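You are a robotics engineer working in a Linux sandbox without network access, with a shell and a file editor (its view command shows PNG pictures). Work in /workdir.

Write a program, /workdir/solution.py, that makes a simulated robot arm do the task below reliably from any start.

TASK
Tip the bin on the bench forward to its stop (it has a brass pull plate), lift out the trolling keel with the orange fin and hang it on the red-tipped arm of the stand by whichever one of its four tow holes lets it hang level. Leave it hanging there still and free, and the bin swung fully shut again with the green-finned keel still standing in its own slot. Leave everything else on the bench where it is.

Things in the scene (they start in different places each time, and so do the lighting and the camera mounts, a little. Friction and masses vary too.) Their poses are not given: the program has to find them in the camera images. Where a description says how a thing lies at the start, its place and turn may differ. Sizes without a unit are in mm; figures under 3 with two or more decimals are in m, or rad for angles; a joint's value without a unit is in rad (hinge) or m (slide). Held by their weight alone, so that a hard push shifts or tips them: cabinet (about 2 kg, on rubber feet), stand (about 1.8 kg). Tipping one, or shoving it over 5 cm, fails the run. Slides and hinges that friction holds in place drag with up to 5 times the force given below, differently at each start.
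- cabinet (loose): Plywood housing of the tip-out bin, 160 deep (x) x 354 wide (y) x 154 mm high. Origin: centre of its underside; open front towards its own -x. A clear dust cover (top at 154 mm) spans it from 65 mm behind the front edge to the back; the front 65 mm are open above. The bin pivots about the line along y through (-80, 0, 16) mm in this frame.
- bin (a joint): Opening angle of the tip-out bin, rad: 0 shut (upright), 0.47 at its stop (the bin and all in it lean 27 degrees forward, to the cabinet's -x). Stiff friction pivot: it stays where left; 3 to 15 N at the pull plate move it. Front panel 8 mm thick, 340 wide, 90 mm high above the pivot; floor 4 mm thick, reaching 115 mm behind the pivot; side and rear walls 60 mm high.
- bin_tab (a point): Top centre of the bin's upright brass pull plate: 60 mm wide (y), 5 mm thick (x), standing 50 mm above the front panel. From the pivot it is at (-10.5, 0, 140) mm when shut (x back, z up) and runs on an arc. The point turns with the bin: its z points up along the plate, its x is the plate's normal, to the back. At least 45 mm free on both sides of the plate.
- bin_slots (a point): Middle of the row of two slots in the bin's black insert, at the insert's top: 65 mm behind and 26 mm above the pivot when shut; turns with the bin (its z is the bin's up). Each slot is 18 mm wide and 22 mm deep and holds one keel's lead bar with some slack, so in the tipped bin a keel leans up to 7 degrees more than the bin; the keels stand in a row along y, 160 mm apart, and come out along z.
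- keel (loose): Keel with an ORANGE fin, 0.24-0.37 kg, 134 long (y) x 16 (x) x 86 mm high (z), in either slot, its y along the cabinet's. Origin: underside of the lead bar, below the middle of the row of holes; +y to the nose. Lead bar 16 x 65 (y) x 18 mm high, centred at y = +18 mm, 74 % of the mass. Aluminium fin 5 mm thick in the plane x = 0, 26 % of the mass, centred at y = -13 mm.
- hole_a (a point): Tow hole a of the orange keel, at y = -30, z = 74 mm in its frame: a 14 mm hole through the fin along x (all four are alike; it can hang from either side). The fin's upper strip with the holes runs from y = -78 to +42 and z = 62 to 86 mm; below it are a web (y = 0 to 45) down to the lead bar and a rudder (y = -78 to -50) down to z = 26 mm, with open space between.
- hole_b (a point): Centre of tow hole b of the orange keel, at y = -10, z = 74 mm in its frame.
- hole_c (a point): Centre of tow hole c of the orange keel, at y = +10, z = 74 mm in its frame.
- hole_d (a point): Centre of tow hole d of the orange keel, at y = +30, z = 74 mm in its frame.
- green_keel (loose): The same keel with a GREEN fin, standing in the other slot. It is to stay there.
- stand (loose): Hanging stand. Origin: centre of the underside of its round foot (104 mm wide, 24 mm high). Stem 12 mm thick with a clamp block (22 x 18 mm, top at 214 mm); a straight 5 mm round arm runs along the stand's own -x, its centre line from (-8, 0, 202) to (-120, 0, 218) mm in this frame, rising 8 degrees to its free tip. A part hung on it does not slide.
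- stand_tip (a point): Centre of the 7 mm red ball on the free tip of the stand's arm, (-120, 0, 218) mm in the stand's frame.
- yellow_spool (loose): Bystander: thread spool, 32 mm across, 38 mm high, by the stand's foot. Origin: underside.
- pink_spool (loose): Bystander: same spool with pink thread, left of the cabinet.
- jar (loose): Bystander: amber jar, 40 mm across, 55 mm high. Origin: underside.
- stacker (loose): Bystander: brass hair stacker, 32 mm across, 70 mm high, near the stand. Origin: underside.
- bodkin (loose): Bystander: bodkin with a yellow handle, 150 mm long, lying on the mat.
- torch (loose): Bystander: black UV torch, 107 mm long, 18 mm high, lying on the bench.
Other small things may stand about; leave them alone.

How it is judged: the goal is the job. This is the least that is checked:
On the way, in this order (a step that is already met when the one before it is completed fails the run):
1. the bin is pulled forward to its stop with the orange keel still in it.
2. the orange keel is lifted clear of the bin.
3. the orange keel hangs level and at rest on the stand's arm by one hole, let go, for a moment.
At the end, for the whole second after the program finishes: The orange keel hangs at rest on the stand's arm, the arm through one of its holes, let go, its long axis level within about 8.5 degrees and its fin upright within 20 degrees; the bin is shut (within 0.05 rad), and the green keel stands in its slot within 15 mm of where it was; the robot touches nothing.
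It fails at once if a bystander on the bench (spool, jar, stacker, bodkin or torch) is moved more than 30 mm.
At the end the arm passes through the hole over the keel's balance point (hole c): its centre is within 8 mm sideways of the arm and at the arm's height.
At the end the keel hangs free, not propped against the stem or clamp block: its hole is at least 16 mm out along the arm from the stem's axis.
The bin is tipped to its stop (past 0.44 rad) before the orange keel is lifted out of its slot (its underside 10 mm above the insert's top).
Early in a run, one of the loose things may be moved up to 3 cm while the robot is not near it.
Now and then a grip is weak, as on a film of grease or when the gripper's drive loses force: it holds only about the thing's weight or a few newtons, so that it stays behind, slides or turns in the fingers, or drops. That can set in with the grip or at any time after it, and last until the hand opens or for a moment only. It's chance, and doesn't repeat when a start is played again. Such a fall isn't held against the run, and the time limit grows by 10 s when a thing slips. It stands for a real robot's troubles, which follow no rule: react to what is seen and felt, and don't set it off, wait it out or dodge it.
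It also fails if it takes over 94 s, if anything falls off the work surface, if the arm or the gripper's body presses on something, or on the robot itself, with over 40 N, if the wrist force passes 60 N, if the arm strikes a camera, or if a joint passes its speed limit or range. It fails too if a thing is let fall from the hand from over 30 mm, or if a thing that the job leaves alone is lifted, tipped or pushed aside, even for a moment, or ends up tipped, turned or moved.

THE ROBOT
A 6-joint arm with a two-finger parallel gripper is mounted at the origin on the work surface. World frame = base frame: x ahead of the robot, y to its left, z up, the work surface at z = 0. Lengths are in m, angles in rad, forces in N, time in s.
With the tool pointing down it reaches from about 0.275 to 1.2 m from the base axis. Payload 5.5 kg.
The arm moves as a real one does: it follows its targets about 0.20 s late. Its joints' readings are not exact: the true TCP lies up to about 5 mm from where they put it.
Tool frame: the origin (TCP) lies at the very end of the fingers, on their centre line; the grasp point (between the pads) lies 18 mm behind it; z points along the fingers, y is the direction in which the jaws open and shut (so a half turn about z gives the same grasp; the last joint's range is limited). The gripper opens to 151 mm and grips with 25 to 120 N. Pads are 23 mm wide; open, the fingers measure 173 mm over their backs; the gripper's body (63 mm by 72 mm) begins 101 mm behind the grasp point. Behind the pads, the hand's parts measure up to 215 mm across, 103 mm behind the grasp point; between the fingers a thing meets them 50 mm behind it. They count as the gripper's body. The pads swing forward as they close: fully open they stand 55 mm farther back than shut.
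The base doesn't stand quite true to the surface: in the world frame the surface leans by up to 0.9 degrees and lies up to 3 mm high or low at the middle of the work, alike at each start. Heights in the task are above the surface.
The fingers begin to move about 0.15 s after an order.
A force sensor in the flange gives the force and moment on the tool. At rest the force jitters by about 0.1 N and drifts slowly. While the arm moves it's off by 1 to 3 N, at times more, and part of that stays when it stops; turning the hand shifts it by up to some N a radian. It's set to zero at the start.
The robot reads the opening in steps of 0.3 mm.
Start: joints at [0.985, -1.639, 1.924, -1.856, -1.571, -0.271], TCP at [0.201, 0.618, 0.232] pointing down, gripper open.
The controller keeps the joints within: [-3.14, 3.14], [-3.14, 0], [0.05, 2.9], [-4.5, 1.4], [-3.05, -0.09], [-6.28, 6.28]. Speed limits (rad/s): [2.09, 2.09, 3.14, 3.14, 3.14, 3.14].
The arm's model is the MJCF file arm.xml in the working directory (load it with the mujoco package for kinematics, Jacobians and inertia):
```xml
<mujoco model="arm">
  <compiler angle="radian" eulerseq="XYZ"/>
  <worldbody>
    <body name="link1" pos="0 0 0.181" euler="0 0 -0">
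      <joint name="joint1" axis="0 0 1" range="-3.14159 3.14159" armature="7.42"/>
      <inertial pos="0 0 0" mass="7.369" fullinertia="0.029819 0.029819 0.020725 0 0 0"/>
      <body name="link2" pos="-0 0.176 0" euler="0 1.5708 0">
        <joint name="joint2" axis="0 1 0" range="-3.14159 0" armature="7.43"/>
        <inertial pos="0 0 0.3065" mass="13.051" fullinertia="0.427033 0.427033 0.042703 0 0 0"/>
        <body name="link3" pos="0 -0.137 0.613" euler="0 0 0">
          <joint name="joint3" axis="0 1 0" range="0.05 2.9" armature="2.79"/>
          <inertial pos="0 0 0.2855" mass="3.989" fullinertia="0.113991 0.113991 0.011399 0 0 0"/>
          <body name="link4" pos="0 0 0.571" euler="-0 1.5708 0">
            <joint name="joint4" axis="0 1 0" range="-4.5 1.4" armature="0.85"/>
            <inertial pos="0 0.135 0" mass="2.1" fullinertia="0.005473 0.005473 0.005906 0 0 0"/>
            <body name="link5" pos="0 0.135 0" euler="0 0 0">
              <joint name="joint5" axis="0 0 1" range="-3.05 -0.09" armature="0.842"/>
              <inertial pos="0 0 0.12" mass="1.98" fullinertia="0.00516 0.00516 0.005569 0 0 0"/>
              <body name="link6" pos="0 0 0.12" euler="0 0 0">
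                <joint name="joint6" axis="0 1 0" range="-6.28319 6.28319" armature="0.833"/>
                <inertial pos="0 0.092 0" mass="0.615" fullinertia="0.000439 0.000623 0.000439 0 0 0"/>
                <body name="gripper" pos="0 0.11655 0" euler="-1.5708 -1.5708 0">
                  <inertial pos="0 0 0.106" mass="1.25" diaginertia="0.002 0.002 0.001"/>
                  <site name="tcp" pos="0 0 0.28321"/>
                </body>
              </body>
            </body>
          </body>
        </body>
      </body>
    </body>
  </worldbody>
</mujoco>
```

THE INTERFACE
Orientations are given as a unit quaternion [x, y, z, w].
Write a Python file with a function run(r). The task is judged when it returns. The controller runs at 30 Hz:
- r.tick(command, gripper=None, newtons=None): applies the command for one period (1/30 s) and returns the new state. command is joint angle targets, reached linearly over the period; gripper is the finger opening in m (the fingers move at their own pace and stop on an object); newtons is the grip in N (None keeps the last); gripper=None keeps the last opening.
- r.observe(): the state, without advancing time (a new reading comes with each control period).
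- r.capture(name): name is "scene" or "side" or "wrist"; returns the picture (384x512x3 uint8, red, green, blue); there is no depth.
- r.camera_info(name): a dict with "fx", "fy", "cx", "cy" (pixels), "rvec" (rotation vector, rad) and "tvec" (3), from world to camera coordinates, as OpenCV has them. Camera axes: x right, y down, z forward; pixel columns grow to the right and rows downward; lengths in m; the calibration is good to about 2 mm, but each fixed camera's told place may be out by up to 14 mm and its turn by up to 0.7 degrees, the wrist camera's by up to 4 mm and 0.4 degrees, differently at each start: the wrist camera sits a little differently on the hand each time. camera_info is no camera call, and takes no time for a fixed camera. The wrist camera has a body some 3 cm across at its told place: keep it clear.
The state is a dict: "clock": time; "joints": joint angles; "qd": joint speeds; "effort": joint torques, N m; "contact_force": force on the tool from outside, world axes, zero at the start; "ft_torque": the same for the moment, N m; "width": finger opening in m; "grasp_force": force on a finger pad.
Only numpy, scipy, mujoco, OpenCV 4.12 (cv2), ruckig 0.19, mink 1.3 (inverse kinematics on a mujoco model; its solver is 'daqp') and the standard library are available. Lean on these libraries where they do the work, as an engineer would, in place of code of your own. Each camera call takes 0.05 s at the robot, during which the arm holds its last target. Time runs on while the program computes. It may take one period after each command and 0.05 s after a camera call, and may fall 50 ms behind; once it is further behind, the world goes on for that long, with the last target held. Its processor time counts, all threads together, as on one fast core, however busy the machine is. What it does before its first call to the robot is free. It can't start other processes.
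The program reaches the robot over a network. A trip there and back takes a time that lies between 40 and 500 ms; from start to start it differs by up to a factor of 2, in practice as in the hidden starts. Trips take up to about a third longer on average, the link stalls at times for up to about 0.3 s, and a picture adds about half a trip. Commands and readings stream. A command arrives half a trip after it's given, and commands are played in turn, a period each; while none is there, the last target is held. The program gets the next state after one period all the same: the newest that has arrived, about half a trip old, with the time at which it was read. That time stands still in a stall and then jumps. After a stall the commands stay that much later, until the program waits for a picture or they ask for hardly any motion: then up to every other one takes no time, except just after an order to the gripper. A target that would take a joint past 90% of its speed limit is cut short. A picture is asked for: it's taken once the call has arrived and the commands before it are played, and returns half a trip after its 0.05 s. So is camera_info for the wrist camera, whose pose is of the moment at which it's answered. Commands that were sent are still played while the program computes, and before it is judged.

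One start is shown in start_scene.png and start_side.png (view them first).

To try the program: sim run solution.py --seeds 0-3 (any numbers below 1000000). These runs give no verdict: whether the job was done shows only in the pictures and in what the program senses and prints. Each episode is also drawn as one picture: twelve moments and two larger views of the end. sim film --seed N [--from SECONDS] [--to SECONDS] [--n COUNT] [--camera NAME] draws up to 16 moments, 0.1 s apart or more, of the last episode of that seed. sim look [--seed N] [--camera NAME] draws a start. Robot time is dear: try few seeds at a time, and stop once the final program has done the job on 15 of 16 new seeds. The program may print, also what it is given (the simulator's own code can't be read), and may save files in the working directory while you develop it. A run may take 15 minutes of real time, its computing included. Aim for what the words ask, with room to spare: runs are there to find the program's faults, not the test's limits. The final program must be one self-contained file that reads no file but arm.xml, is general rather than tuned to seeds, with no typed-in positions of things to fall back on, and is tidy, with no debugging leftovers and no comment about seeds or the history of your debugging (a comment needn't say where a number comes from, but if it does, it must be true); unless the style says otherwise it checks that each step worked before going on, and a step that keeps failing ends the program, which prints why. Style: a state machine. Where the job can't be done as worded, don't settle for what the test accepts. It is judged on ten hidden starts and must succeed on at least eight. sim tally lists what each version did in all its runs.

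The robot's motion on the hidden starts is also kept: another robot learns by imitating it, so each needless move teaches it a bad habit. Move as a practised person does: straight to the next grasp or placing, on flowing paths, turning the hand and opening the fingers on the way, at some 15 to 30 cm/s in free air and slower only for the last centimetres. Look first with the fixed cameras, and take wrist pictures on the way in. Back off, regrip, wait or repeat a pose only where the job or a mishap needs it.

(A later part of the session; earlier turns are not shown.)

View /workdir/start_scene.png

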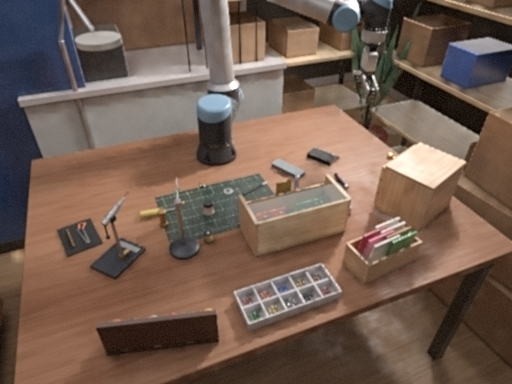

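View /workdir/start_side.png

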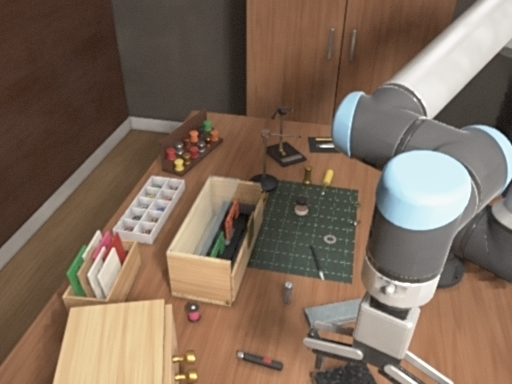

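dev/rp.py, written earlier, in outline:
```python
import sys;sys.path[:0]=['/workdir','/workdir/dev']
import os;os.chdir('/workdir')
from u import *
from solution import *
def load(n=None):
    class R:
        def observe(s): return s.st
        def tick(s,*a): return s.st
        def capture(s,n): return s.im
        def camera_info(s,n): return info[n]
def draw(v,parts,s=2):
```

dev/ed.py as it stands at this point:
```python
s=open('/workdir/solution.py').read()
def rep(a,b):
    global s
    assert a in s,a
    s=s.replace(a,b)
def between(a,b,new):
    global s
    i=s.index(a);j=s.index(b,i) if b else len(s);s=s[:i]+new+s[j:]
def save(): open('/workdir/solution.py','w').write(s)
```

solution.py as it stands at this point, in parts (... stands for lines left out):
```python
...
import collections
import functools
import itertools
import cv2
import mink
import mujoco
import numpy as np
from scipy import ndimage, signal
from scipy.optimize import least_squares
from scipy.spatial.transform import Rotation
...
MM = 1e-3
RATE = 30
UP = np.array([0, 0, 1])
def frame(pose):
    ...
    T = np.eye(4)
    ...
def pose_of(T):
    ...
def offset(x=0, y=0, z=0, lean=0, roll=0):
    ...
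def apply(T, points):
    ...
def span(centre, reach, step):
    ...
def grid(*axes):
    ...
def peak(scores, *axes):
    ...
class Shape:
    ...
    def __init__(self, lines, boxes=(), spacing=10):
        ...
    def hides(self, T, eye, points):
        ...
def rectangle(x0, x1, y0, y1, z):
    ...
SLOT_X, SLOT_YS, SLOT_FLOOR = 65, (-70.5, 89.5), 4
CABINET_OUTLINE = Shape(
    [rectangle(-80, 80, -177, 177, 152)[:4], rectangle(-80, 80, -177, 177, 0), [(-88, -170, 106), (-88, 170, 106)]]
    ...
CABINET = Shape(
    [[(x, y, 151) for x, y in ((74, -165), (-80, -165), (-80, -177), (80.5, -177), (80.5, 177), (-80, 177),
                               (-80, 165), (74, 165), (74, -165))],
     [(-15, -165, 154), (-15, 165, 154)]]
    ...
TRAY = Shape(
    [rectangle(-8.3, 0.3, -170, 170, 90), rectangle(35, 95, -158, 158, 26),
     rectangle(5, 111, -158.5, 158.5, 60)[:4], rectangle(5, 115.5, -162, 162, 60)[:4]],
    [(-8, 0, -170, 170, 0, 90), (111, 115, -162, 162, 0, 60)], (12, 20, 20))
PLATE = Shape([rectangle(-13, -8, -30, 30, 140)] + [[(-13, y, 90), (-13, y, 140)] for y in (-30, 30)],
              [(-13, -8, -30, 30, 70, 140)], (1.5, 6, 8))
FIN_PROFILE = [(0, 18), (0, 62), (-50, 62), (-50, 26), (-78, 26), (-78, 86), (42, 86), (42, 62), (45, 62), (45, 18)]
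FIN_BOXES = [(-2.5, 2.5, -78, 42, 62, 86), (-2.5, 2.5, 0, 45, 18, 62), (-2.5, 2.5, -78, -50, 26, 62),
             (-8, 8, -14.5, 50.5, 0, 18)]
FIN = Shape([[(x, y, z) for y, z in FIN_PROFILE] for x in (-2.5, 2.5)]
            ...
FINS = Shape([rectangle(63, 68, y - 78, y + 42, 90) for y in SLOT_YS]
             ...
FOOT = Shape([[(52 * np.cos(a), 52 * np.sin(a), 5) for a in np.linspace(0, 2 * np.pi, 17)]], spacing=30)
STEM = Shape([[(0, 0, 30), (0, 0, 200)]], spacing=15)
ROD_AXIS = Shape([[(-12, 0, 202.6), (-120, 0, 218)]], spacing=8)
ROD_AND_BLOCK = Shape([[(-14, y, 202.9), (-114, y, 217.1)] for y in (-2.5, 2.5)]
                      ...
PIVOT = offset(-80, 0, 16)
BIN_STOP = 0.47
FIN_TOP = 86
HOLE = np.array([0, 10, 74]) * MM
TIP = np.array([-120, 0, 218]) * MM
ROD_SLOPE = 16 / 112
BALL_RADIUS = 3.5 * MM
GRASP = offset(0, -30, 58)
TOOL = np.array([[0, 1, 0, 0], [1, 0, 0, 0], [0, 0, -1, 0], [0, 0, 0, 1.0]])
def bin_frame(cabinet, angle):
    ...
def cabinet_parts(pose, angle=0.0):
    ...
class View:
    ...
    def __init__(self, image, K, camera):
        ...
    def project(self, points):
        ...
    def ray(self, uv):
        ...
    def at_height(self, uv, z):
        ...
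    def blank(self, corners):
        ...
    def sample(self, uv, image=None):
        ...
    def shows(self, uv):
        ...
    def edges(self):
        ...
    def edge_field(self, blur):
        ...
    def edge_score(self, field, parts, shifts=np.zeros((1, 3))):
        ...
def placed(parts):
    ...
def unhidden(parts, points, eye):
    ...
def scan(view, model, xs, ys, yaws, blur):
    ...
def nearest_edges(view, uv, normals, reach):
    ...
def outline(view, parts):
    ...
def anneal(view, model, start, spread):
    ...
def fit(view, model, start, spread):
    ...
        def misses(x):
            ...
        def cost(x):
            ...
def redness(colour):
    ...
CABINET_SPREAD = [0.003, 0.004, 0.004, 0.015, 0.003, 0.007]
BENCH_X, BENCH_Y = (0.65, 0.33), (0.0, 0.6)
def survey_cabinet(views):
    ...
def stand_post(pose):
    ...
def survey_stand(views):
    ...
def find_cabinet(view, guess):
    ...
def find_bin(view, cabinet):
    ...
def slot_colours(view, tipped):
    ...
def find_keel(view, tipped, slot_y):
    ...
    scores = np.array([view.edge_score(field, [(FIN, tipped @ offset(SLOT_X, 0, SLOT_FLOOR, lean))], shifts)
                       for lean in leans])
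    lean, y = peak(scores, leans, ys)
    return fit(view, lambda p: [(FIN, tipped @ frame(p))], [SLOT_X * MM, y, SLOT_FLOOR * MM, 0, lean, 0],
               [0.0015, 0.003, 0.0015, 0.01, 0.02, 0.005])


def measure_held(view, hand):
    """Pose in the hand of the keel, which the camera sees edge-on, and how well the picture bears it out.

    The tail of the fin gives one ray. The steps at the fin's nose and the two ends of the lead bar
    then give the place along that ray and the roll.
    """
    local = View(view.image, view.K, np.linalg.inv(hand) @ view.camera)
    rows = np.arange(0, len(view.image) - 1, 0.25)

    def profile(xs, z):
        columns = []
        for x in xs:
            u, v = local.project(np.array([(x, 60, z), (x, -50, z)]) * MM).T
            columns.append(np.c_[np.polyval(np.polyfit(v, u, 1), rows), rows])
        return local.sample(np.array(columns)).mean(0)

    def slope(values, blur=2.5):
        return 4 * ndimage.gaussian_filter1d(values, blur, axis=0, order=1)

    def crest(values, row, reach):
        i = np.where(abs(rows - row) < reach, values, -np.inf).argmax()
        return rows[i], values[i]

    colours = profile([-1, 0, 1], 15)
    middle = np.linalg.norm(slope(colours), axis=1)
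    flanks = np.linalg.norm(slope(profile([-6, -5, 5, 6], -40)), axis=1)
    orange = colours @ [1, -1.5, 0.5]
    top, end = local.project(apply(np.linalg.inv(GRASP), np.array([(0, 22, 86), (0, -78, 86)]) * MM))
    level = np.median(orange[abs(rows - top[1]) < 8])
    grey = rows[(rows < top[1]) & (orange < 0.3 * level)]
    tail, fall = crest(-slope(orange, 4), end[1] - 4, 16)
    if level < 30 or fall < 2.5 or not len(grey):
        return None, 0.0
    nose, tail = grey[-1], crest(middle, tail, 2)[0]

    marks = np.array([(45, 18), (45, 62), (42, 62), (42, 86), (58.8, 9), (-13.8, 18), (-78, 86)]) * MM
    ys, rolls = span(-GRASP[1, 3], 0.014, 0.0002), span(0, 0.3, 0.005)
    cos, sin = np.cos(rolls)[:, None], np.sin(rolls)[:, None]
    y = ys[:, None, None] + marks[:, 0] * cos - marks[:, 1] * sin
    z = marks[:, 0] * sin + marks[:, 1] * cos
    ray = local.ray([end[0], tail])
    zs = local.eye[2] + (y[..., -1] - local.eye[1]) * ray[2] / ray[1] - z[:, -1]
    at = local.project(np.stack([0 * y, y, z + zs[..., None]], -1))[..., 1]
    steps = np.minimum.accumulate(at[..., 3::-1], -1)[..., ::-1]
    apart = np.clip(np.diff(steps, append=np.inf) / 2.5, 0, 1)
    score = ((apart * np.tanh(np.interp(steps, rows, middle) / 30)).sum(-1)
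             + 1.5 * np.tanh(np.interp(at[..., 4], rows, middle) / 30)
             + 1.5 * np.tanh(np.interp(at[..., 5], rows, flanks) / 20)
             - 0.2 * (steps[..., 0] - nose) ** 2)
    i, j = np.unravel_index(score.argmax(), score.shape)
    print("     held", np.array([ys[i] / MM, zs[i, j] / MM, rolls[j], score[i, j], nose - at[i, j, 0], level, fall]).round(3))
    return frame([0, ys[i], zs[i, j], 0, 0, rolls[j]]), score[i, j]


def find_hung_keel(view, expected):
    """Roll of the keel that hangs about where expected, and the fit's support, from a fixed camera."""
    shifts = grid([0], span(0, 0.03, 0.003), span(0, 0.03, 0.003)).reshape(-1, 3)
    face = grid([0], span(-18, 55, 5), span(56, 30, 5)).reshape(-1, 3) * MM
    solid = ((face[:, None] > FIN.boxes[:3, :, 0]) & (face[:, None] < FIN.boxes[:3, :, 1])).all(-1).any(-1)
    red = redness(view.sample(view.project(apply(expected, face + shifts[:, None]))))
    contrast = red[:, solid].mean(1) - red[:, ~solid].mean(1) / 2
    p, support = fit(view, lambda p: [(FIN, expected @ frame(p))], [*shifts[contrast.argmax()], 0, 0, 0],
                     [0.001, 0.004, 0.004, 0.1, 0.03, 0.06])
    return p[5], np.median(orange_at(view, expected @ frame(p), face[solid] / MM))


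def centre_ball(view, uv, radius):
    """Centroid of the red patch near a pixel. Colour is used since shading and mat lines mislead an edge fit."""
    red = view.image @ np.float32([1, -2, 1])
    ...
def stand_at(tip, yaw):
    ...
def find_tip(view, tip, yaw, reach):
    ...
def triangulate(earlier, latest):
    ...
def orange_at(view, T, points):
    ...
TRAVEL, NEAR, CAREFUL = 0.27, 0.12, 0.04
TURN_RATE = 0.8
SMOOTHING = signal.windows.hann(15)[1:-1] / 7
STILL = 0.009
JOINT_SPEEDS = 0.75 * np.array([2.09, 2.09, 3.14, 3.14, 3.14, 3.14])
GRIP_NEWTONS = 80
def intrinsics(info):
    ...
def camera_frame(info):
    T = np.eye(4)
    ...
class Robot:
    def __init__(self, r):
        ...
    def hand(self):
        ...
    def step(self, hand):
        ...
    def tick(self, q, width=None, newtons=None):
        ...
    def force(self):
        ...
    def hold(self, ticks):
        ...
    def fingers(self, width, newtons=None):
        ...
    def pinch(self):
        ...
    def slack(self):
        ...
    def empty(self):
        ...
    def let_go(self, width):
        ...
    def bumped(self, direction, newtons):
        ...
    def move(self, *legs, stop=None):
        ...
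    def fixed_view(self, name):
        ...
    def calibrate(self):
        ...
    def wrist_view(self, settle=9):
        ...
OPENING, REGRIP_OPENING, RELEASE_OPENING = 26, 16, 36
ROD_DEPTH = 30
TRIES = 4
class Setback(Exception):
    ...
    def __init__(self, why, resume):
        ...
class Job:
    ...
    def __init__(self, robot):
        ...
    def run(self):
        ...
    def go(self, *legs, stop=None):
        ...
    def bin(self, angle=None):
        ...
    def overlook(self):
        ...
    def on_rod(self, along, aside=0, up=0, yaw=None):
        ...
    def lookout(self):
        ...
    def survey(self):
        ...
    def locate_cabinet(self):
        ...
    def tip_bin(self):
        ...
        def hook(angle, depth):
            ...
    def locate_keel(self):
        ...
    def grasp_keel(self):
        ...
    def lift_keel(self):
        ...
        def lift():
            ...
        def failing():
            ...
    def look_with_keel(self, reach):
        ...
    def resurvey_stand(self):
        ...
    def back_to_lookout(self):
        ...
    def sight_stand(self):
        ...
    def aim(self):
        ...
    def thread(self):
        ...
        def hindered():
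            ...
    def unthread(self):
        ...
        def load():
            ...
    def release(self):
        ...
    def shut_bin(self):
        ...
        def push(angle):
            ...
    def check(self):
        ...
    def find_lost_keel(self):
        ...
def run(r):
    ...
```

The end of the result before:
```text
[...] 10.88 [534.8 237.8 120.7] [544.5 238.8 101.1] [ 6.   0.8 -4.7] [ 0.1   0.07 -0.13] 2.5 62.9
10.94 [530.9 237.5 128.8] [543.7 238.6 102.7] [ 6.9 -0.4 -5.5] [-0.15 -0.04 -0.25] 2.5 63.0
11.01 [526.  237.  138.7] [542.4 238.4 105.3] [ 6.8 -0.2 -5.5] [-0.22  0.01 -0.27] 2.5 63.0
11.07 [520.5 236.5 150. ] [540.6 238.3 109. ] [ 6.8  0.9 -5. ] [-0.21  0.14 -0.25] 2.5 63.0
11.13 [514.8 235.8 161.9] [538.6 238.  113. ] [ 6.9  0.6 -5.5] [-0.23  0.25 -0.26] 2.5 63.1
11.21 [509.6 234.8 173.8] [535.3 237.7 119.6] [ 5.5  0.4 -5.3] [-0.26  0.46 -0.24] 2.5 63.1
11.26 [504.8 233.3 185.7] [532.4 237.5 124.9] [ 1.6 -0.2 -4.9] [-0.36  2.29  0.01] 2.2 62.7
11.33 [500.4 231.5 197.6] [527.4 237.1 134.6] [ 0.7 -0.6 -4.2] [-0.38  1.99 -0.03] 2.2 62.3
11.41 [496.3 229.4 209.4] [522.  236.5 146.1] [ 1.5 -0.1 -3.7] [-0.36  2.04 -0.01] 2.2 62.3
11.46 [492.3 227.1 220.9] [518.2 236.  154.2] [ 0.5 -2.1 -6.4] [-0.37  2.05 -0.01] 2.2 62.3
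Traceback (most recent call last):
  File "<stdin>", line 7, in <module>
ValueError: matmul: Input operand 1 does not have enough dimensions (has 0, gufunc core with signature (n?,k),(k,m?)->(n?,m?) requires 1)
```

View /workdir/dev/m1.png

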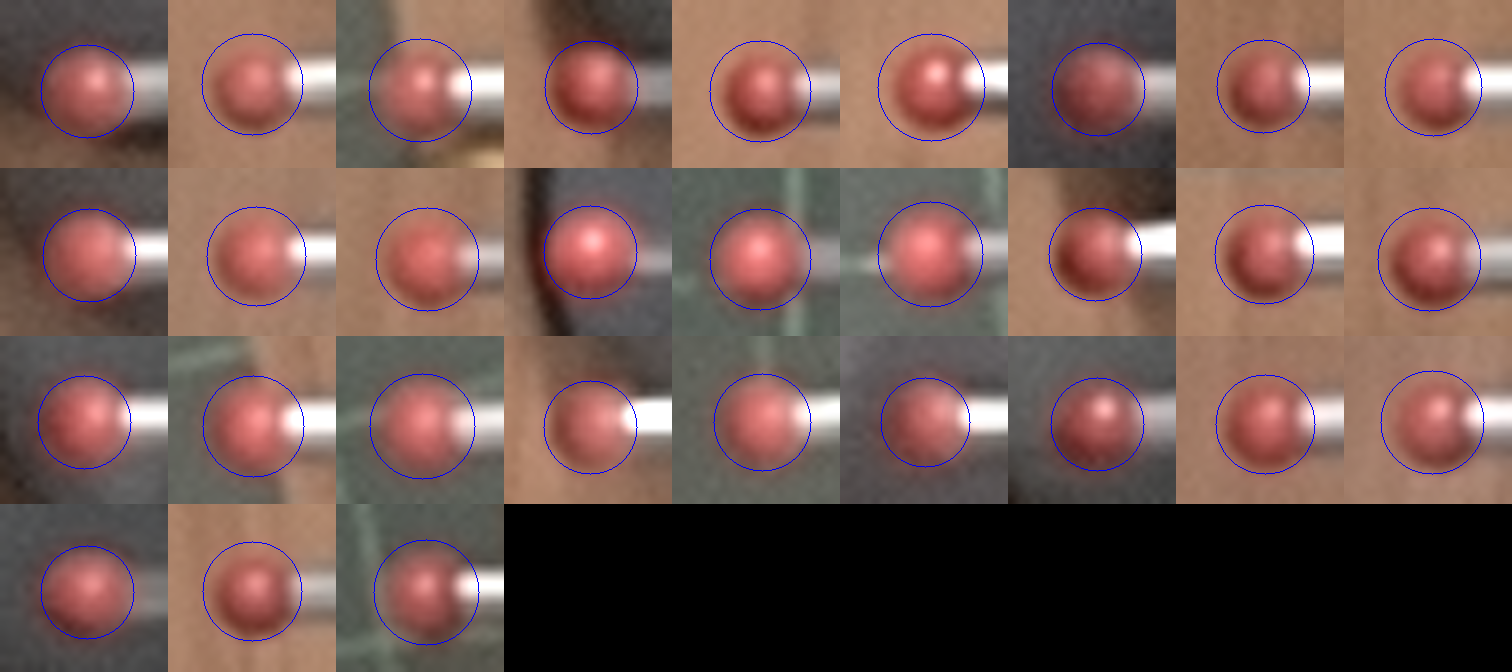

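```bash
cd /workdir/dev; python - <<'E'
from rp import *
log,W,F,b=load('220146519')
trace(log,b,11.5,20,6)
ims=[]
for v in W[2:]:
    held,_=measure_held(v,v.hand)
    im=draw(v,[(FIN,v.hand@held)] if held is not None else [],4)
    raw=draw(v,[],4)
    ims+= [raw[250:1300,850:1200],im[250:1300,850:1200]]
mont(ims[:6],6,'dev/m1.png')
mont([draw(v,[],2) for v in F[-2:]],2,'dev/m2.png')
E
```

View /workdir/dev/m1.png

View /workdir/dev/m2.png

```text
11.67 [478.6 203.7 242.1] [503.9 232.2 189.7] [ 0.7 -0.3 -3.9] [-0.31  1.73 -0.  ] 2.2 62.4
11.88 [462.7 154.6 241.5] [491.1 222.5 224. ] [ 2.4 -0.1 -0.6] [0.06 0.84 0.08] 2.2 62.3
12.07 [446.6 103.1 239. ] [477.  192.7 239.2] [ 0.7  0.3 -2.6] [0.   0.57 0.03] 2.2 62.3
12.28 [430.5  51.6 236.4] [460.1 143.  240.3] [ 1.6 -0.9 -4.1] [-0.16  0.52 -0.01] 2.2 62.3
12.47 [414.4   0.2 233.9] [444.   92.  238.2] [-1.1 -0.2 -2.7] [-0.17  0.47 -0.01] 2.2 62.3
12.68 [398.3 -51.3 231.3] [427.9  40.7 235.7] [ 0.1  0.6 -3.4] [-0.15  0.41 -0.  ] 2.2 62.3
12.88 [ 382.1 -102.8  228.8] [411.9 -10.7 233.1] [-1.4 -0.  -3.9] [-0.14  0.34  0.  ] 2.2 62.3
13.07 [ 366.  -154.3  226.3] [395.8 -61.9 230.5] [-0.7 -0.4 -4.4] [-0.13  0.28 -0.  ] 2.2 62.3
13.27 [ 349.9 -205.7  223.7] [ 380.5 -111.1  228.1] [ 0.   0.3 -3.3] [-0.12  0.2  -0.02] 2.2 62.3
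13.47 [ 336.9 -247.3  221.7] [ 363.7 -164.6  225.5] [-0.4 -1.1 -2.9] [-0.13  0.15  0.  ] 2.2 62.3
13.68 [ 334.4 -255.2  221.3] [ 348.  -214.5  223.1] [ 1.3 -1.2 -3.1] [-0.39  0.14  0.01] 2.2 62.3
13.88 [ 334.4 -255.2  221.3] [ 337.4 -246.2  221.4] [-0.6 -0.6 -3.3] [-0.48  0.14  0.01] 2.2 62.3
14.06 [ 334.4 -255.2  221.3] [ 334.8 -253.7  221.1] [-0.1 -0.5 -3.6] [-0.23  0.06  0.04] 2.2 62.3
cap wrist
14.57 [ 339.5 -254.9  220.6] [ 334.3 -255.   221. ] [-0.2 -0.1 -3.1] [-0.16  0.02  0.01] 2.2 62.3
14.77 [ 364.1 -253.5  217.2] [ 335.  -255.   220.9] [-0.9 -0.4 -3.1] [-0.17  0.14  0.02] 2.2 62.3
14.96 [ 393.7 -251.8  213.1] [ 344.9 -254.6  219.7] [-1.4  0.  -2.5] [-0.18  0.22  0.03] 2.2 62.3
15.15 [ 417.6 -250.4  209.9] [ 368.1 -253.4  216.5] [ 0.5  0.5 -4.1] [-0.15  0.08  0.03] 2.2 62.3
15.37 [ 422.2 -250.2  209.2] [ 398.6 -251.7  212.3] [ 0.8  1.1 -3.1] [-0.17 -0.08  0.02] 2.2 62.3
15.56 [ 422.2 -250.2  209.2] [ 416.4 -250.4  209.8] [ 0.2 -0.2 -3.2] [-0.15 -0.15  0.02] 2.2 62.3
15.77 [ 422.2 -250.2  209.2] [ 421.4 -250.   209.1] [-0.1 -0.4 -3. ] [-0.18 -0.    0.01] 2.2 62.3
cap wrist
16.27 [ 422.2 -250.2  209.2] [ 422.  -250.   208.9] [ 0.1 -0.9 -3.1] [-0.17  0.03  0.03] 2.2 62.3
cap wrist
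cap scene
cap side
17.32 [ 422.2 -250.2  209.2] [ 422.1 -250.   208.9] [-0.4 -0.6 -3.3] [-0.18  0.03  0.02] 2.2 62.3
17.52 [ 422.2 -250.2  209.2] [ 422.1 -250.   208.9] [-0.1 -0.5 -3. ] [-0.16  0.03  0.01] 2.2 62.3
17.73 [ 422.2 -250.2  209.2] [ 422.1 -250.   208.9] [-0.  -0.7 -3.2] [-0.17  0.03  0.02] 2.2 62.3
17.93 [ 422.2 -250.2  209.2] [ 422.1 -250.   208.9] [-0.1 -0.7 -3.4] [-0.18  0.03  0.01] 2.2 62.3
18.12 [ 422.2 -250.2  209.2] [ 422.1 -250.   209. ] [-0.2 -0.8 -3.3] [-0.16  0.04  0.02] 2.2 62.3
18.32 [ 422.2 -250.2  209.2] [ 422.1 -250.   208.9] [-0.3 -0.3 -3. ] [-0.17  0.03  0.02] 2.2 62.3
18.52 [ 422.2 -250.2  209.2] [ 422.  -250.   208.9] [-0.3 -0.5 -3. ] [-0.16  0.03  0.02] 2.2 62.3
cap wrist
cap scene
cap side
     held [ 29.    -62.733   0.065   2.804   0.281  56.78    5.392]
     held [ 34.4   -57.932   0.26    2.068   0.243  72.052   5.012]
     held [ 33.4   -59.645   0.215   2.081   0.477  71.777   4.921]
     held [ 33.6   -59.441   0.23    2.015   0.163  71.746   5.013]
```

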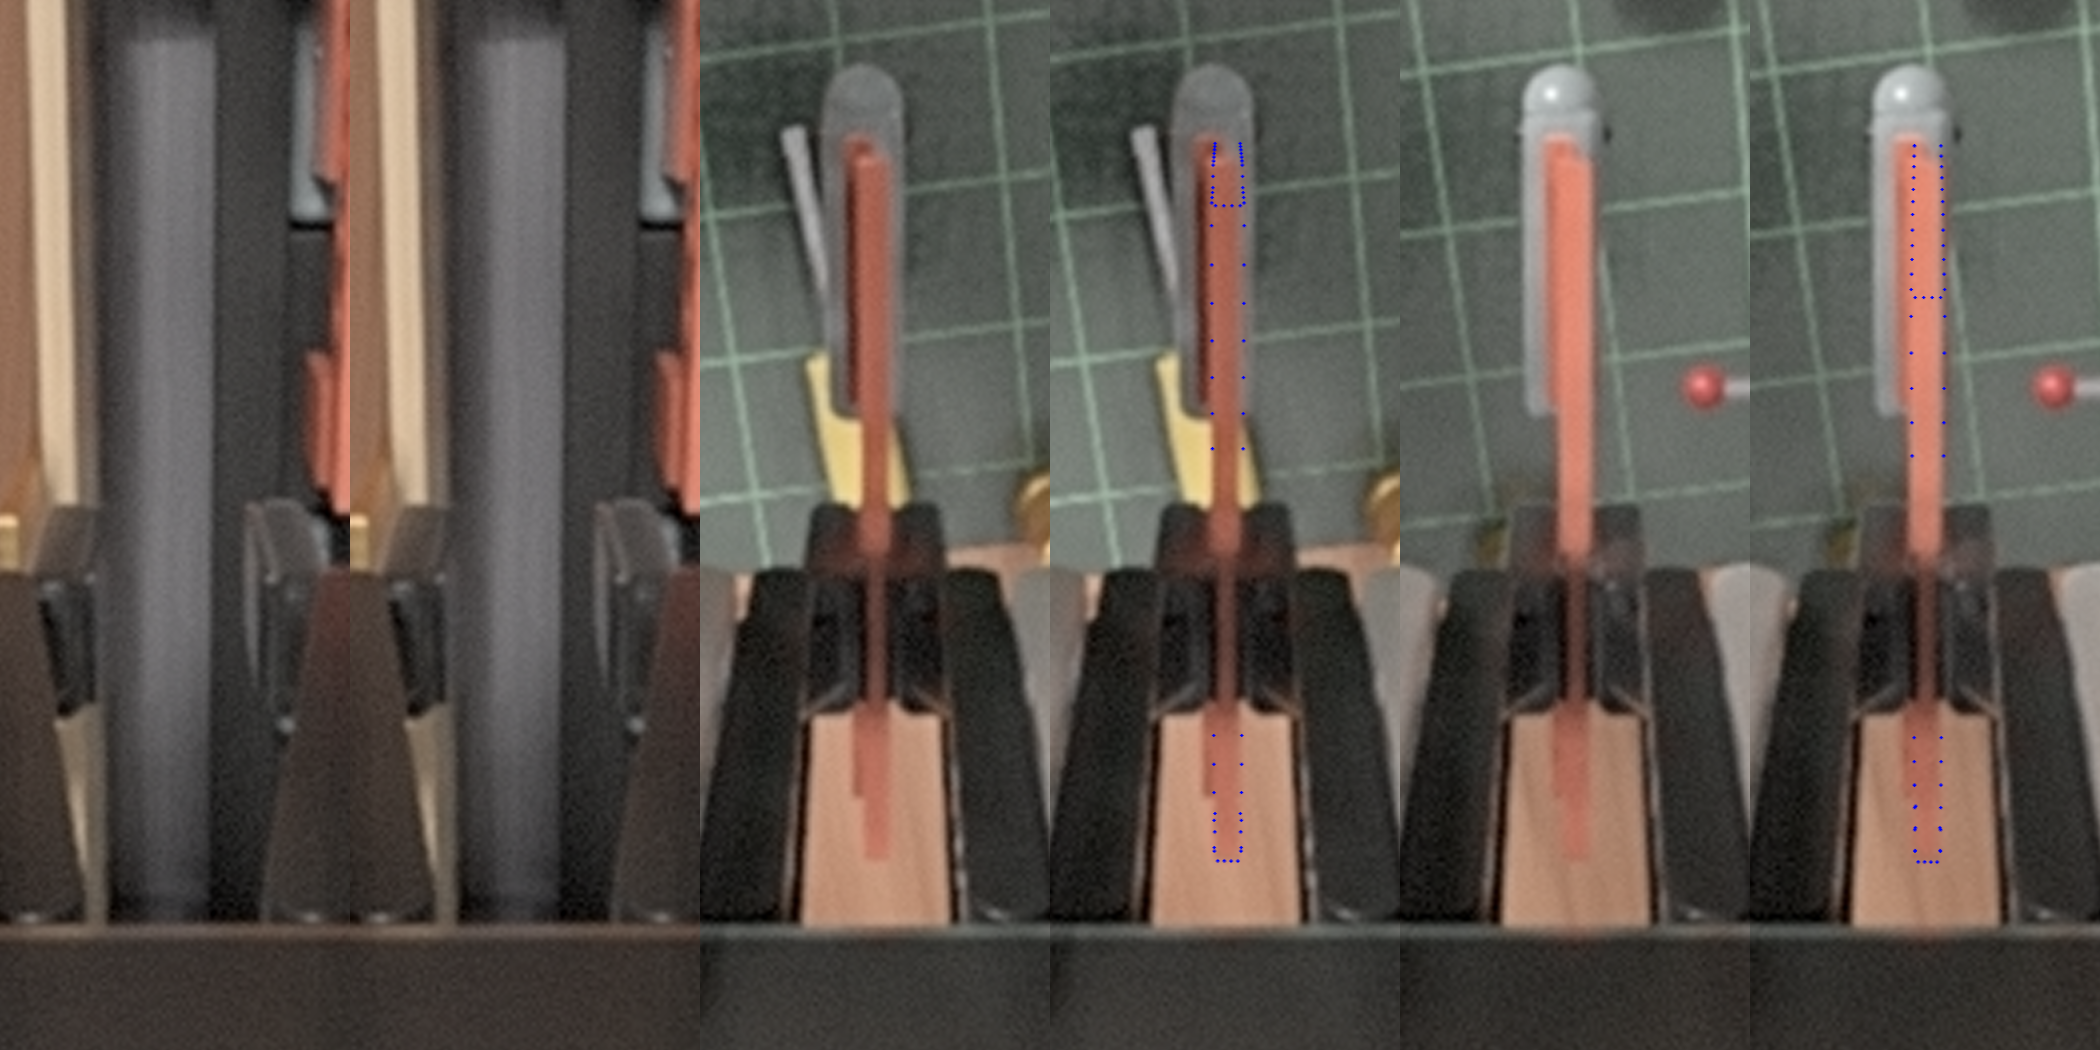

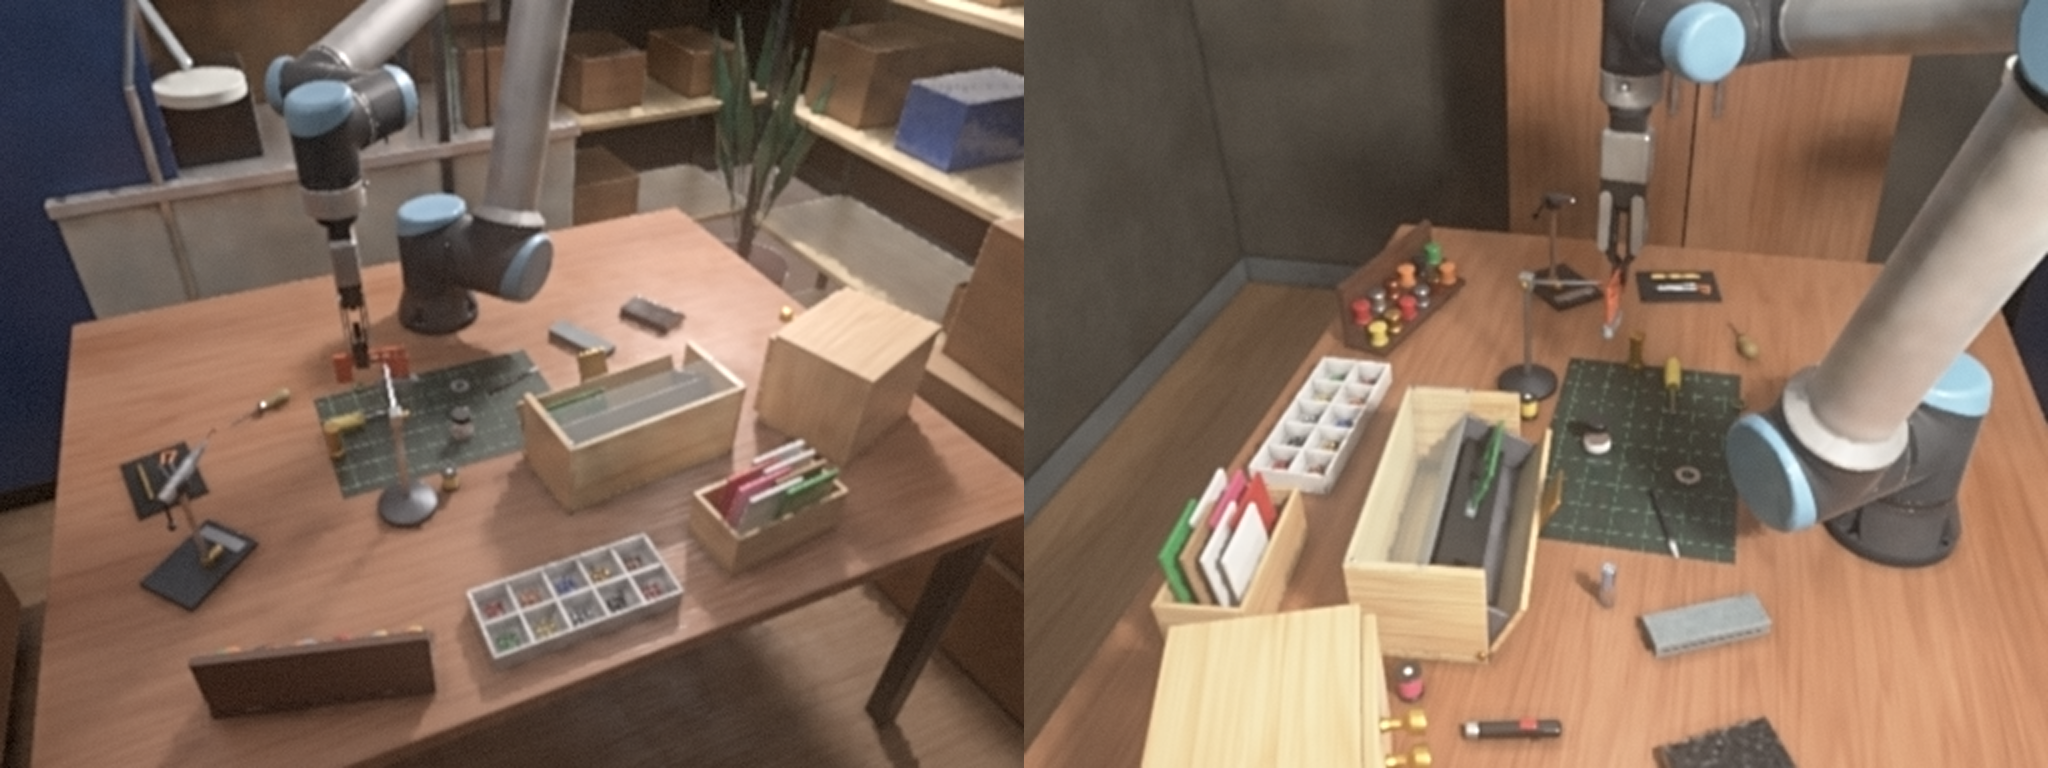

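```bash
cd /workdir/dev; cat > b6.py <<'E'
from rp import *
D=[]
for fn in sorted(glob.glob('dev/rec/*.pkl'))[-21:]:
    n=os.path.basename(fn)[:-4]
    log,W,F,b=load(n)
    H=[v for v in W if 0.001<v.st['width']<0.006 and v.hand[2,3]>0.17]
    for v in H[:2]: D.append((n,v))
pickle.dump(D,open('dev/helds.pkl','wb'))
E
python b6.py; python - <<'E'
from rp import *
D=pickle.load(open('dev/helds.pkl','rb'))[-24:]
ims=[]
for n,v in D:
    loc=View(v.image,v.K,np.linalg.inv(v.hand)@v.camera)
    print(n,(loc.eye*1e3).round(1),pose_of(loc.camera@np.diag([1,-1,-1,1]))[3:].round(3),end='')
    measure_held(v,v.hand)
    im=draw(v,[],4)[250:780,940:1110].copy()
    for z in (15,-40):
        p=loc.project(np.array([(0,90,z),(0,-50,z)])*MM);p=np.int32((p+.5)*4-[940,250])
        cv2.line(im,tuple(p[0]),tuple(p[1]),(255,0,0) if z>0 else (0,255,0),1)
    ims.append(im)
mont(ims,12,'dev/m1.png')
E
```

View /workdir/dev/m1.png

```text
219980442 [  1.6  80.3 223.9] [-0.    -0.    -0.306]     held [ 30.    -59.412   0.005   4.293   0.315  81.938   6.104]
219980442 [  1.6  80.3 223.9] [-0.    -0.    -0.306]     held [ 30.6   -59.01    0.015   4.625   0.836  80.895   5.424]
219980846 [  0.4  80.3 223.9] [-0.    -0.    -0.306]     held [ 30.    -60.339   0.005   4.381  -0.122  72.758   6.052]
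219980846 [  0.4  80.3 223.9] [-0.    -0.    -0.306]     held [ 30.4   -59.67    0.01    4.741   0.256  71.971   4.925]
219981249 [  5.   80.3 223.9] [-0.    -0.    -0.306]     held [ 30.8   -58.791   0.005   3.116  -0.132  73.185   2.906]
219981249 [  5.   80.3 223.9] [-0.    -0.    -0.306]     held [ 31.2   -58.439   0.01    3.047   0.259  75.552   2.823]
219990216 [  1.6  80.3 223.9] [-0.    -0.    -0.306]     held [ 26.8   -64.336  -0.08    3.053  -3.47   73.409   5.407]
219990216 [  1.6  80.3 223.9] [-0.    -0.    -0.306]     held [ 27.    -64.34   -0.08    3.192  -3.219  74.686   5.023]
220010528 [  0.7  80.3 223.9] [-0.    -0.    -0.306]     held [ 29.6   -60.996   0.      3.744  -0.258  67.937   5.696]
220010528 [  0.7  80.3 223.9] [-0.    -0.    -0.306]     held [ 29.8   -60.052   0.      3.734  -0.275  69.434   6.459]
220010722 [  3.3  80.4 223.9] [-0.    -0.    -0.306]     held [ 29.4   -60.276   0.01    4.682   0.444  71.882   7.235]
220010722 [  3.3  80.4 223.9] [-0.    -0.    -0.306]     held [ 29.4   -59.959   0.01    3.41    0.435  71.07    6.45 ]
220146519 [ -0.1  80.3 223.9] [-0.    -0.    -0.306]     held [ 29.    -62.733   0.065   2.804   0.281  56.78    5.392]
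220146519 [ -0.1  80.3 223.9] [-0.    -0.    -0.306]     held [ 34.4   -57.932   0.26    2.068   0.243  72.052   5.012]
220150205 [  0.4  80.3 223.9] [-0.    -0.    -0.306]     held [ 30.4   -60.295   0.01    5.11   -0.222  76.322   9.107]
220150205 [  0.4  80.3 223.9] [-0.    -0.    -0.306]     held [ 30.2   -60.656   0.005   4.72   -0.348  76.963   8.324]
220152372 [  0.4  80.3 223.9] [-0.    -0.    -0.306]     held [ 29.8   -62.206   0.01    4.142   0.526  74.906   7.72 ]
220152372 [  0.4  80.3 223.9] [-0.    -0.    -0.306]     held [ 29.8   -62.206   0.01    4.165   0.526  77.135   7.714]
220152559 [  4.2  80.3 223.9] [-0.    -0.    -0.306]     held [ 30.2   -59.984   0.01    4.499  -0.272  75.805   4.633]
220152559 [  4.2  80.3 223.9] [-0.    -0.    -0.306]     held [ 30.6   -59.628   0.015   3.802   0.364  77.732   4.819]
220175673 [  3.9  80.3 223.9] [-0.    -0.    -0.306]     held [ 31.2   -60.921   0.015   4.863  -0.072  71.996   7.863]
220175673 [  3.9  80.3 223.9] [-0.    -0.    -0.306]     held [ 31.2   -61.567   0.015   4.709  -0.058  71.749   5.419]
220179175 [  2.2  80.3 223.9] [-0.    -0.    -0.306]     held [ 30.4   -58.166   0.005   3.892   0.102  74.215   5.833]
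220179175 [  2.2  80.3 223.9] [-0.    -0.    -0.306]     held [ 30.4   -57.854   0.005   4.001  -0.155  72.913   6.226]
```

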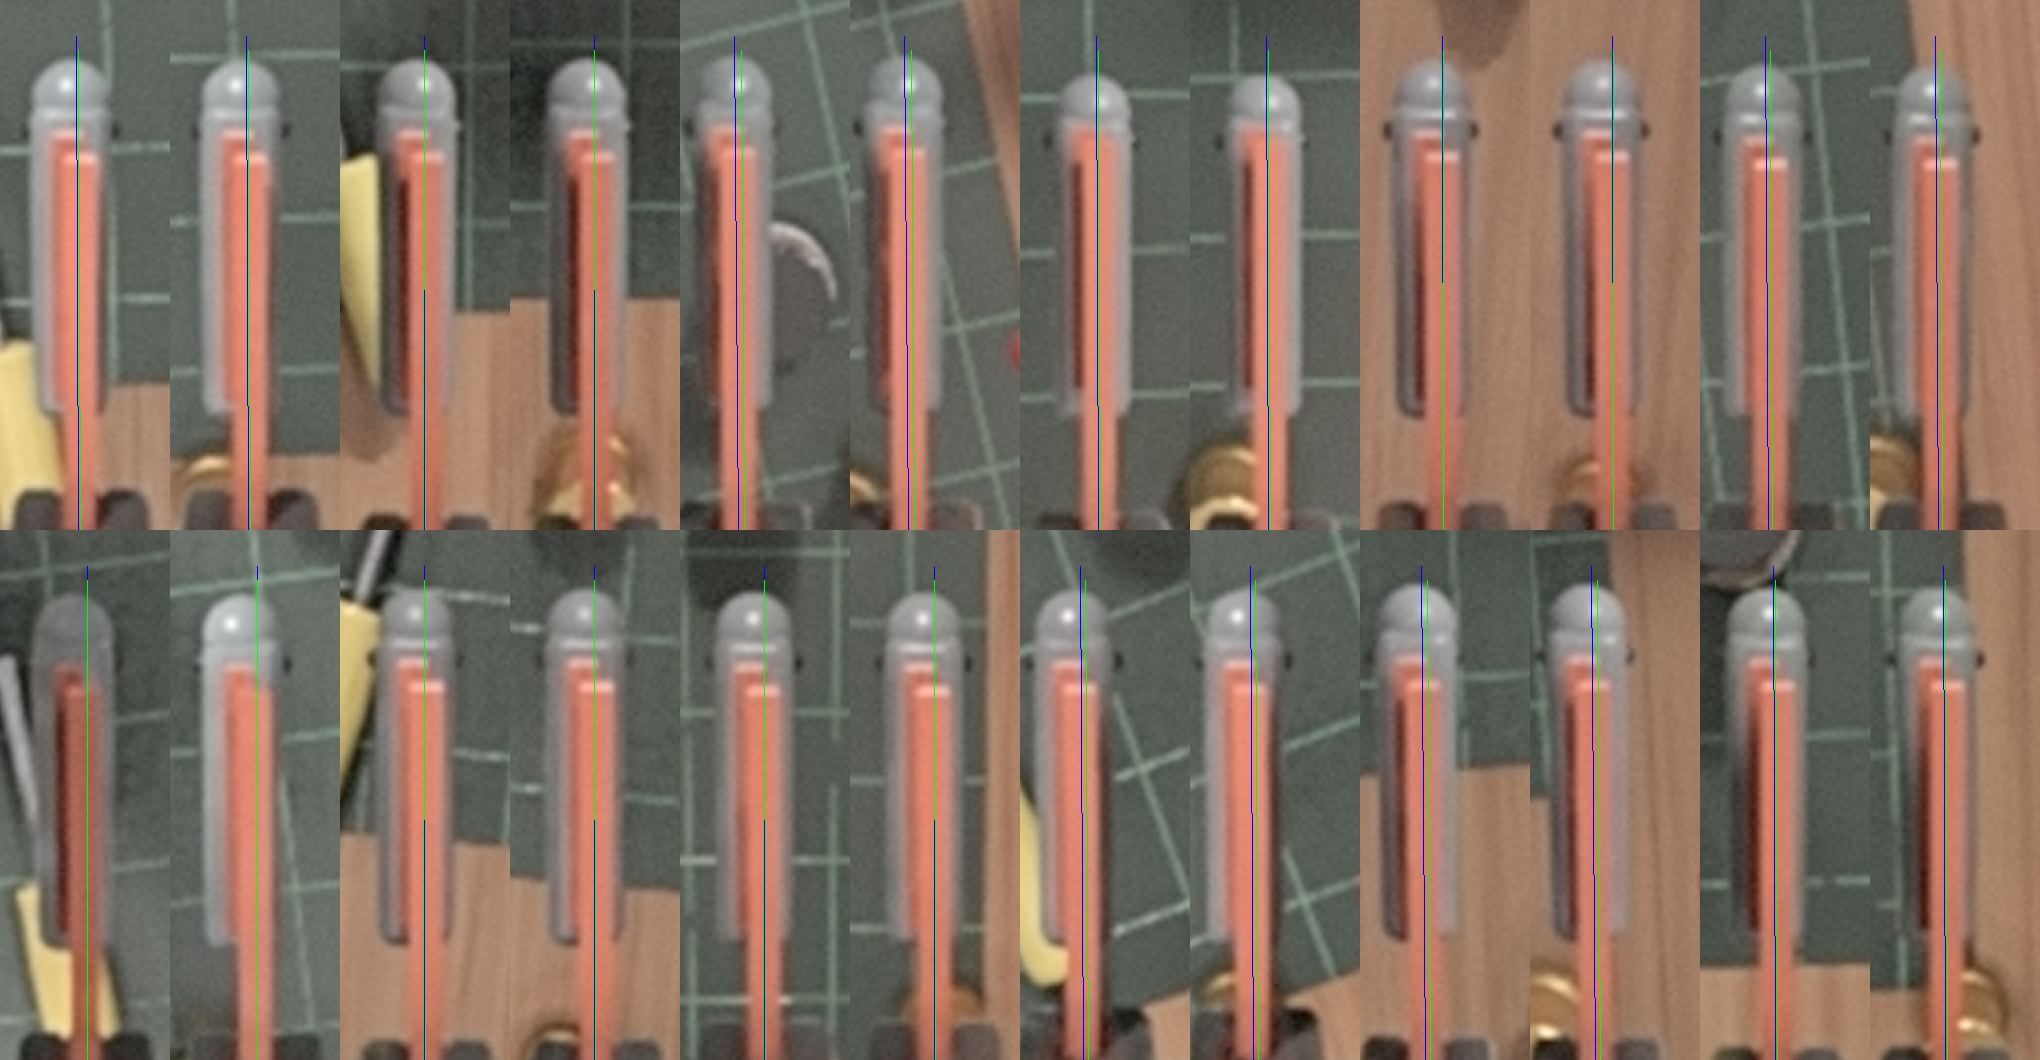

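```bash
cd /workdir/dev; python - <<'E'
from ed import *
between("def measure_held(","def find_hung_keel(",'''def measure_held(view, hand):
    """Pose in the hand of the keel, which the camera sees edge-on, and how well the picture bears it out.

    The tail of the fin gives one ray. The steps at the fin's nose and the two ends of the lead bar
    then give the place along that ray and the roll.
    """
    local = View(view.image, view.K, np.linalg.inv(hand) @ view.camera)
    rows = np.arange(0, len(view.image) - 1, 0.25)

    def stripes(xs, height):
        """Colours down the picture along lines that run with the keel, at this height on it (mm)."""
        lines = []
        for x in xs:
            u, v = local.project(np.array([(x, 60, height), (x, -50, height)]) * MM - [0, 0, GRASP[2, 3]]).T
            lines.append(np.c_[np.polyval(np.polyfit(v, u, 1), rows), rows])
        return local.sample(np.array(lines))

    def slope(values, blur=2.5):
        return 4 * ndimage.gaussian_filter1d(values, blur, axis=0, order=1)

    def contrast(xs, height):
        return np.tanh(np.linalg.norm(slope(stripes(xs, height).mean(0)), axis=1) / 25)

    def crest(values, row, reach):
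        i = np.where(abs(rows - row) < reach, values, -np.inf).argmax()
        return rows[i], values[i]

    orange = stripes([-1, 0, 1], FIN_TOP).mean(0) @ [1, -1.5, 0.5]
    top, end = local.project(apply(np.linalg.inv(GRASP), np.array([(0, 22, FIN_TOP), (0, -78, FIN_TOP)]) * MM))
    level = np.median(orange[abs(rows - top[1]) < 8])
    grey = rows[(rows < top[1]) & (orange < 0.3 * level)]
    tail, fall = crest(-slope(orange, 4), end[1] - 4, 16)
    if level < 30 or fall < 2 or not len(grey):
        return None, 0.0
    nose, upper = grey[-1], contrast([-1, 0, 1], FIN_TOP)
    tail = crest(upper, tail, 2)[0]

    # The keel tilts a little in the soft pads, so the bar is looked for by its two sides.
    xs = span(0, 15, 0.25)
    sides = np.tanh(np.linalg.norm(slope(stripes(xs, 12)[:, abs(rows - nose) < 10].mean(1)), axis=1) / 25)
    bar = peak(np.interp(xs - 7.8, xs, sides, 0, 0) + np.interp(xs + 7.8, xs, sides, 0, 0), xs)[0]
    lower = contrast(bar + np.array([-1, 0, 1]), 18)
    flanks = np.maximum(contrast(bar - np.array([5, 6]), 18), contrast(bar + np.array([5, 6]), 18))

    marks = np.array([(45, 18), (45, 62), (42, 62), (42, 86), (58.8, 9), (-13.8, 18), (-78, 86)]) * MM
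    ys, rolls = span(-GRASP[1, 3], 0.014, 0.0002), span(0, 0.3, 0.005)
    cos, sin = np.cos(rolls)[:, None], np.sin(rolls)[:, None]
    y = ys[:, None, None] + marks[:, 0] * cos - marks[:, 1] * sin
    z = marks[:, 0] * sin + marks[:, 1] * cos
    ray = local.ray([end[0], tail])
    zs = local.eye[2] + (y[..., -1] - local.eye[1]) * ray[2] / ray[1] - z[:, -1]
    at = local.project(np.stack([0 * y, y, z + zs[..., None]], -1))[..., 1]
    steps = np.minimum.accumulate(at[..., 3::-1], -1)[..., ::-1]
    apart = np.clip(np.diff(steps, append=np.inf) / 2.5, 0, 1)
    score = (apart[..., 0] * np.interp(steps[..., 0], rows, lower)
             + (apart[..., 1:] * np.interp(steps[..., 1:], rows, upper)).sum(-1)
             + 1.5 * np.interp(at[..., 4], rows, lower) + 1.5 * np.interp(at[..., 5], rows, flanks)
             - 0.2 * np.maximum(abs(steps[..., 0] - nose) - 1.5, 0) ** 2)
    i, j = np.unravel_index((score - 3 * abs(rolls)).argmax(), score.shape)
    print("     held", np.array([ys[i] / MM, zs[i, j] / MM, rolls[j], score[i, j], nose - steps[i, j, 0], level, fall, bar]).round(3))
    return frame([0, ys[i], zs[i, j], 0, 0, rolls[j]]), score[i, j]


''')
save()
E
python - <<'E'
from rp import *
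import solution
D=pickle.load(open('dev/helds.pkl','rb'))
for k,(n,v) in enumerate(D):
    solution.GRASP=offset(0,-30 if k>=len(D)-24 else -22,58)
    print(n,end='');h,s=measure_held(v,v.hand)
    if h is None: print()
E
```

```text
219346499     held [ 22.4   -58.983   0.005   5.496   0.26   72.849   5.912  -1.5  ]
219346499     held [ 22.    -59.332   0.      5.364  -0.349  73.689   5.492  -1.25 ]
219584790     held [ 21.8   -60.605  -0.005   5.138   1.338  74.876   7.822  -4.25 ]
219584790     held [ 21.8   -60.911  -0.005   5.598   1.358  77.575   9.302  -4.   ]
219616796     held [ 20.8   -59.364  -0.005   5.095   0.426  70.599   5.315  -1.5  ]
219616796     held [ 20.8   -59.063  -0.005   5.35    0.655  73.661   5.952  -3.   ]
219618164     held [ 21.8   -58.992   0.      5.639   0.098  68.921  10.772  -0.75 ]
219618164     held [ 21.8   -58.992   0.      5.704   0.098  69.104  11.344  -2.25 ]
219620401     held [ 21.    -73.648  -0.005   4.307   0.715  68.177   8.185  -3.5  ]
219620401     held [ 21.4   -71.628   0.      5.471   0.955  68.476   4.844  -2.   ]
219645691     held [ 22.6   -61.484   0.      5.522   0.824  65.531  10.002  -2.5  ]
219645691     held [ 22.2   -62.137  -0.005   5.521   0.484  67.929   5.921  -0.75 ]
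219980442     held [ 30.4   -58.745   0.01    5.396   0.444  81.953   6.044  -2.25 ]
219980442     held [ 30.6   -59.01    0.015   5.532   0.586  80.917   5.341  -2.25 ]
219980846     held [ 30.4   -59.987   0.01    5.069   0.264  72.424   5.989  -1.   ]
219980846     held [ 30.4   -59.67    0.01    5.383   0.256  71.603   4.888  -1.75 ]
219981249     held [ 31.2   -58.439   0.01    3.91    0.009  72.458   2.835  -1.25 ]
219981249     held [ 31.2   -58.439   0.01    4.225   0.009  74.859   2.706  -1.25 ]
219990216     held [ 27.    -64.021  -0.08    3.387   0.109  73.035   5.32   -1.   ]
219990216     held [ 27.    -64.34   -0.08    3.601   0.116  74.318   4.979  -1.   ]
220010528     held [ 30.4   -60.299   0.01    3.795   0.512  67.786   5.65   -4.5  ]
220010528     held [ 30.4   -59.663   0.01    3.989   0.246  69.245   6.399  -4.25 ]
220010722     held [ 29.4   -60.276   0.01    5.299   0.444  71.57    7.145  -1.75 ]
220010722     held [ 29.4   -59.959   0.01    4.41    0.435  70.779   6.346  -0.75 ]
220146519     held [ 28.8   -60.781   0.015   3.709   1.311  56.326   5.36   -3.   ]
220146519     held [ 29.2   -59.342   0.005   3.249   1.787  71.643   4.981  -4.25 ]
220150205     held [ 30.8   -59.939   0.015   5.229   0.164  76.056   9.048  -3.5  ]
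220150205     held [ 30.4   -60.615   0.01    5.281  -0.214  76.748   8.249  -2.   ]
220152372     held [ 30.2   -61.85    0.015   5.056   0.907  74.665   7.66   -2.25 ]
220152372     held [ 30.    -62.161   0.015   5.217   0.657  76.918   7.664  -2.25 ]
220152559     held [ 30.2   -59.984   0.01    5.27   -0.272  76.475   4.565  -3.   ]
220152559     held [ 30.6   -59.628   0.015   5.048   0.114  78.346   4.736  -3.5  ]
220175673     held [ 31.6   -60.56    0.02    5.6     0.315  71.982   7.706  -1.75 ]
220175673     held [ 31.6   -61.206   0.02    5.475   0.078  71.874   5.248  -1.75 ]
220179175     held [ 30.6   -58.12    0.01    4.398  -0.012  73.552   5.778  -2.   ]
220179175     held [ 30.6   -57.807   0.01    4.643  -0.02   72.346   6.141  -0.5  ]
```

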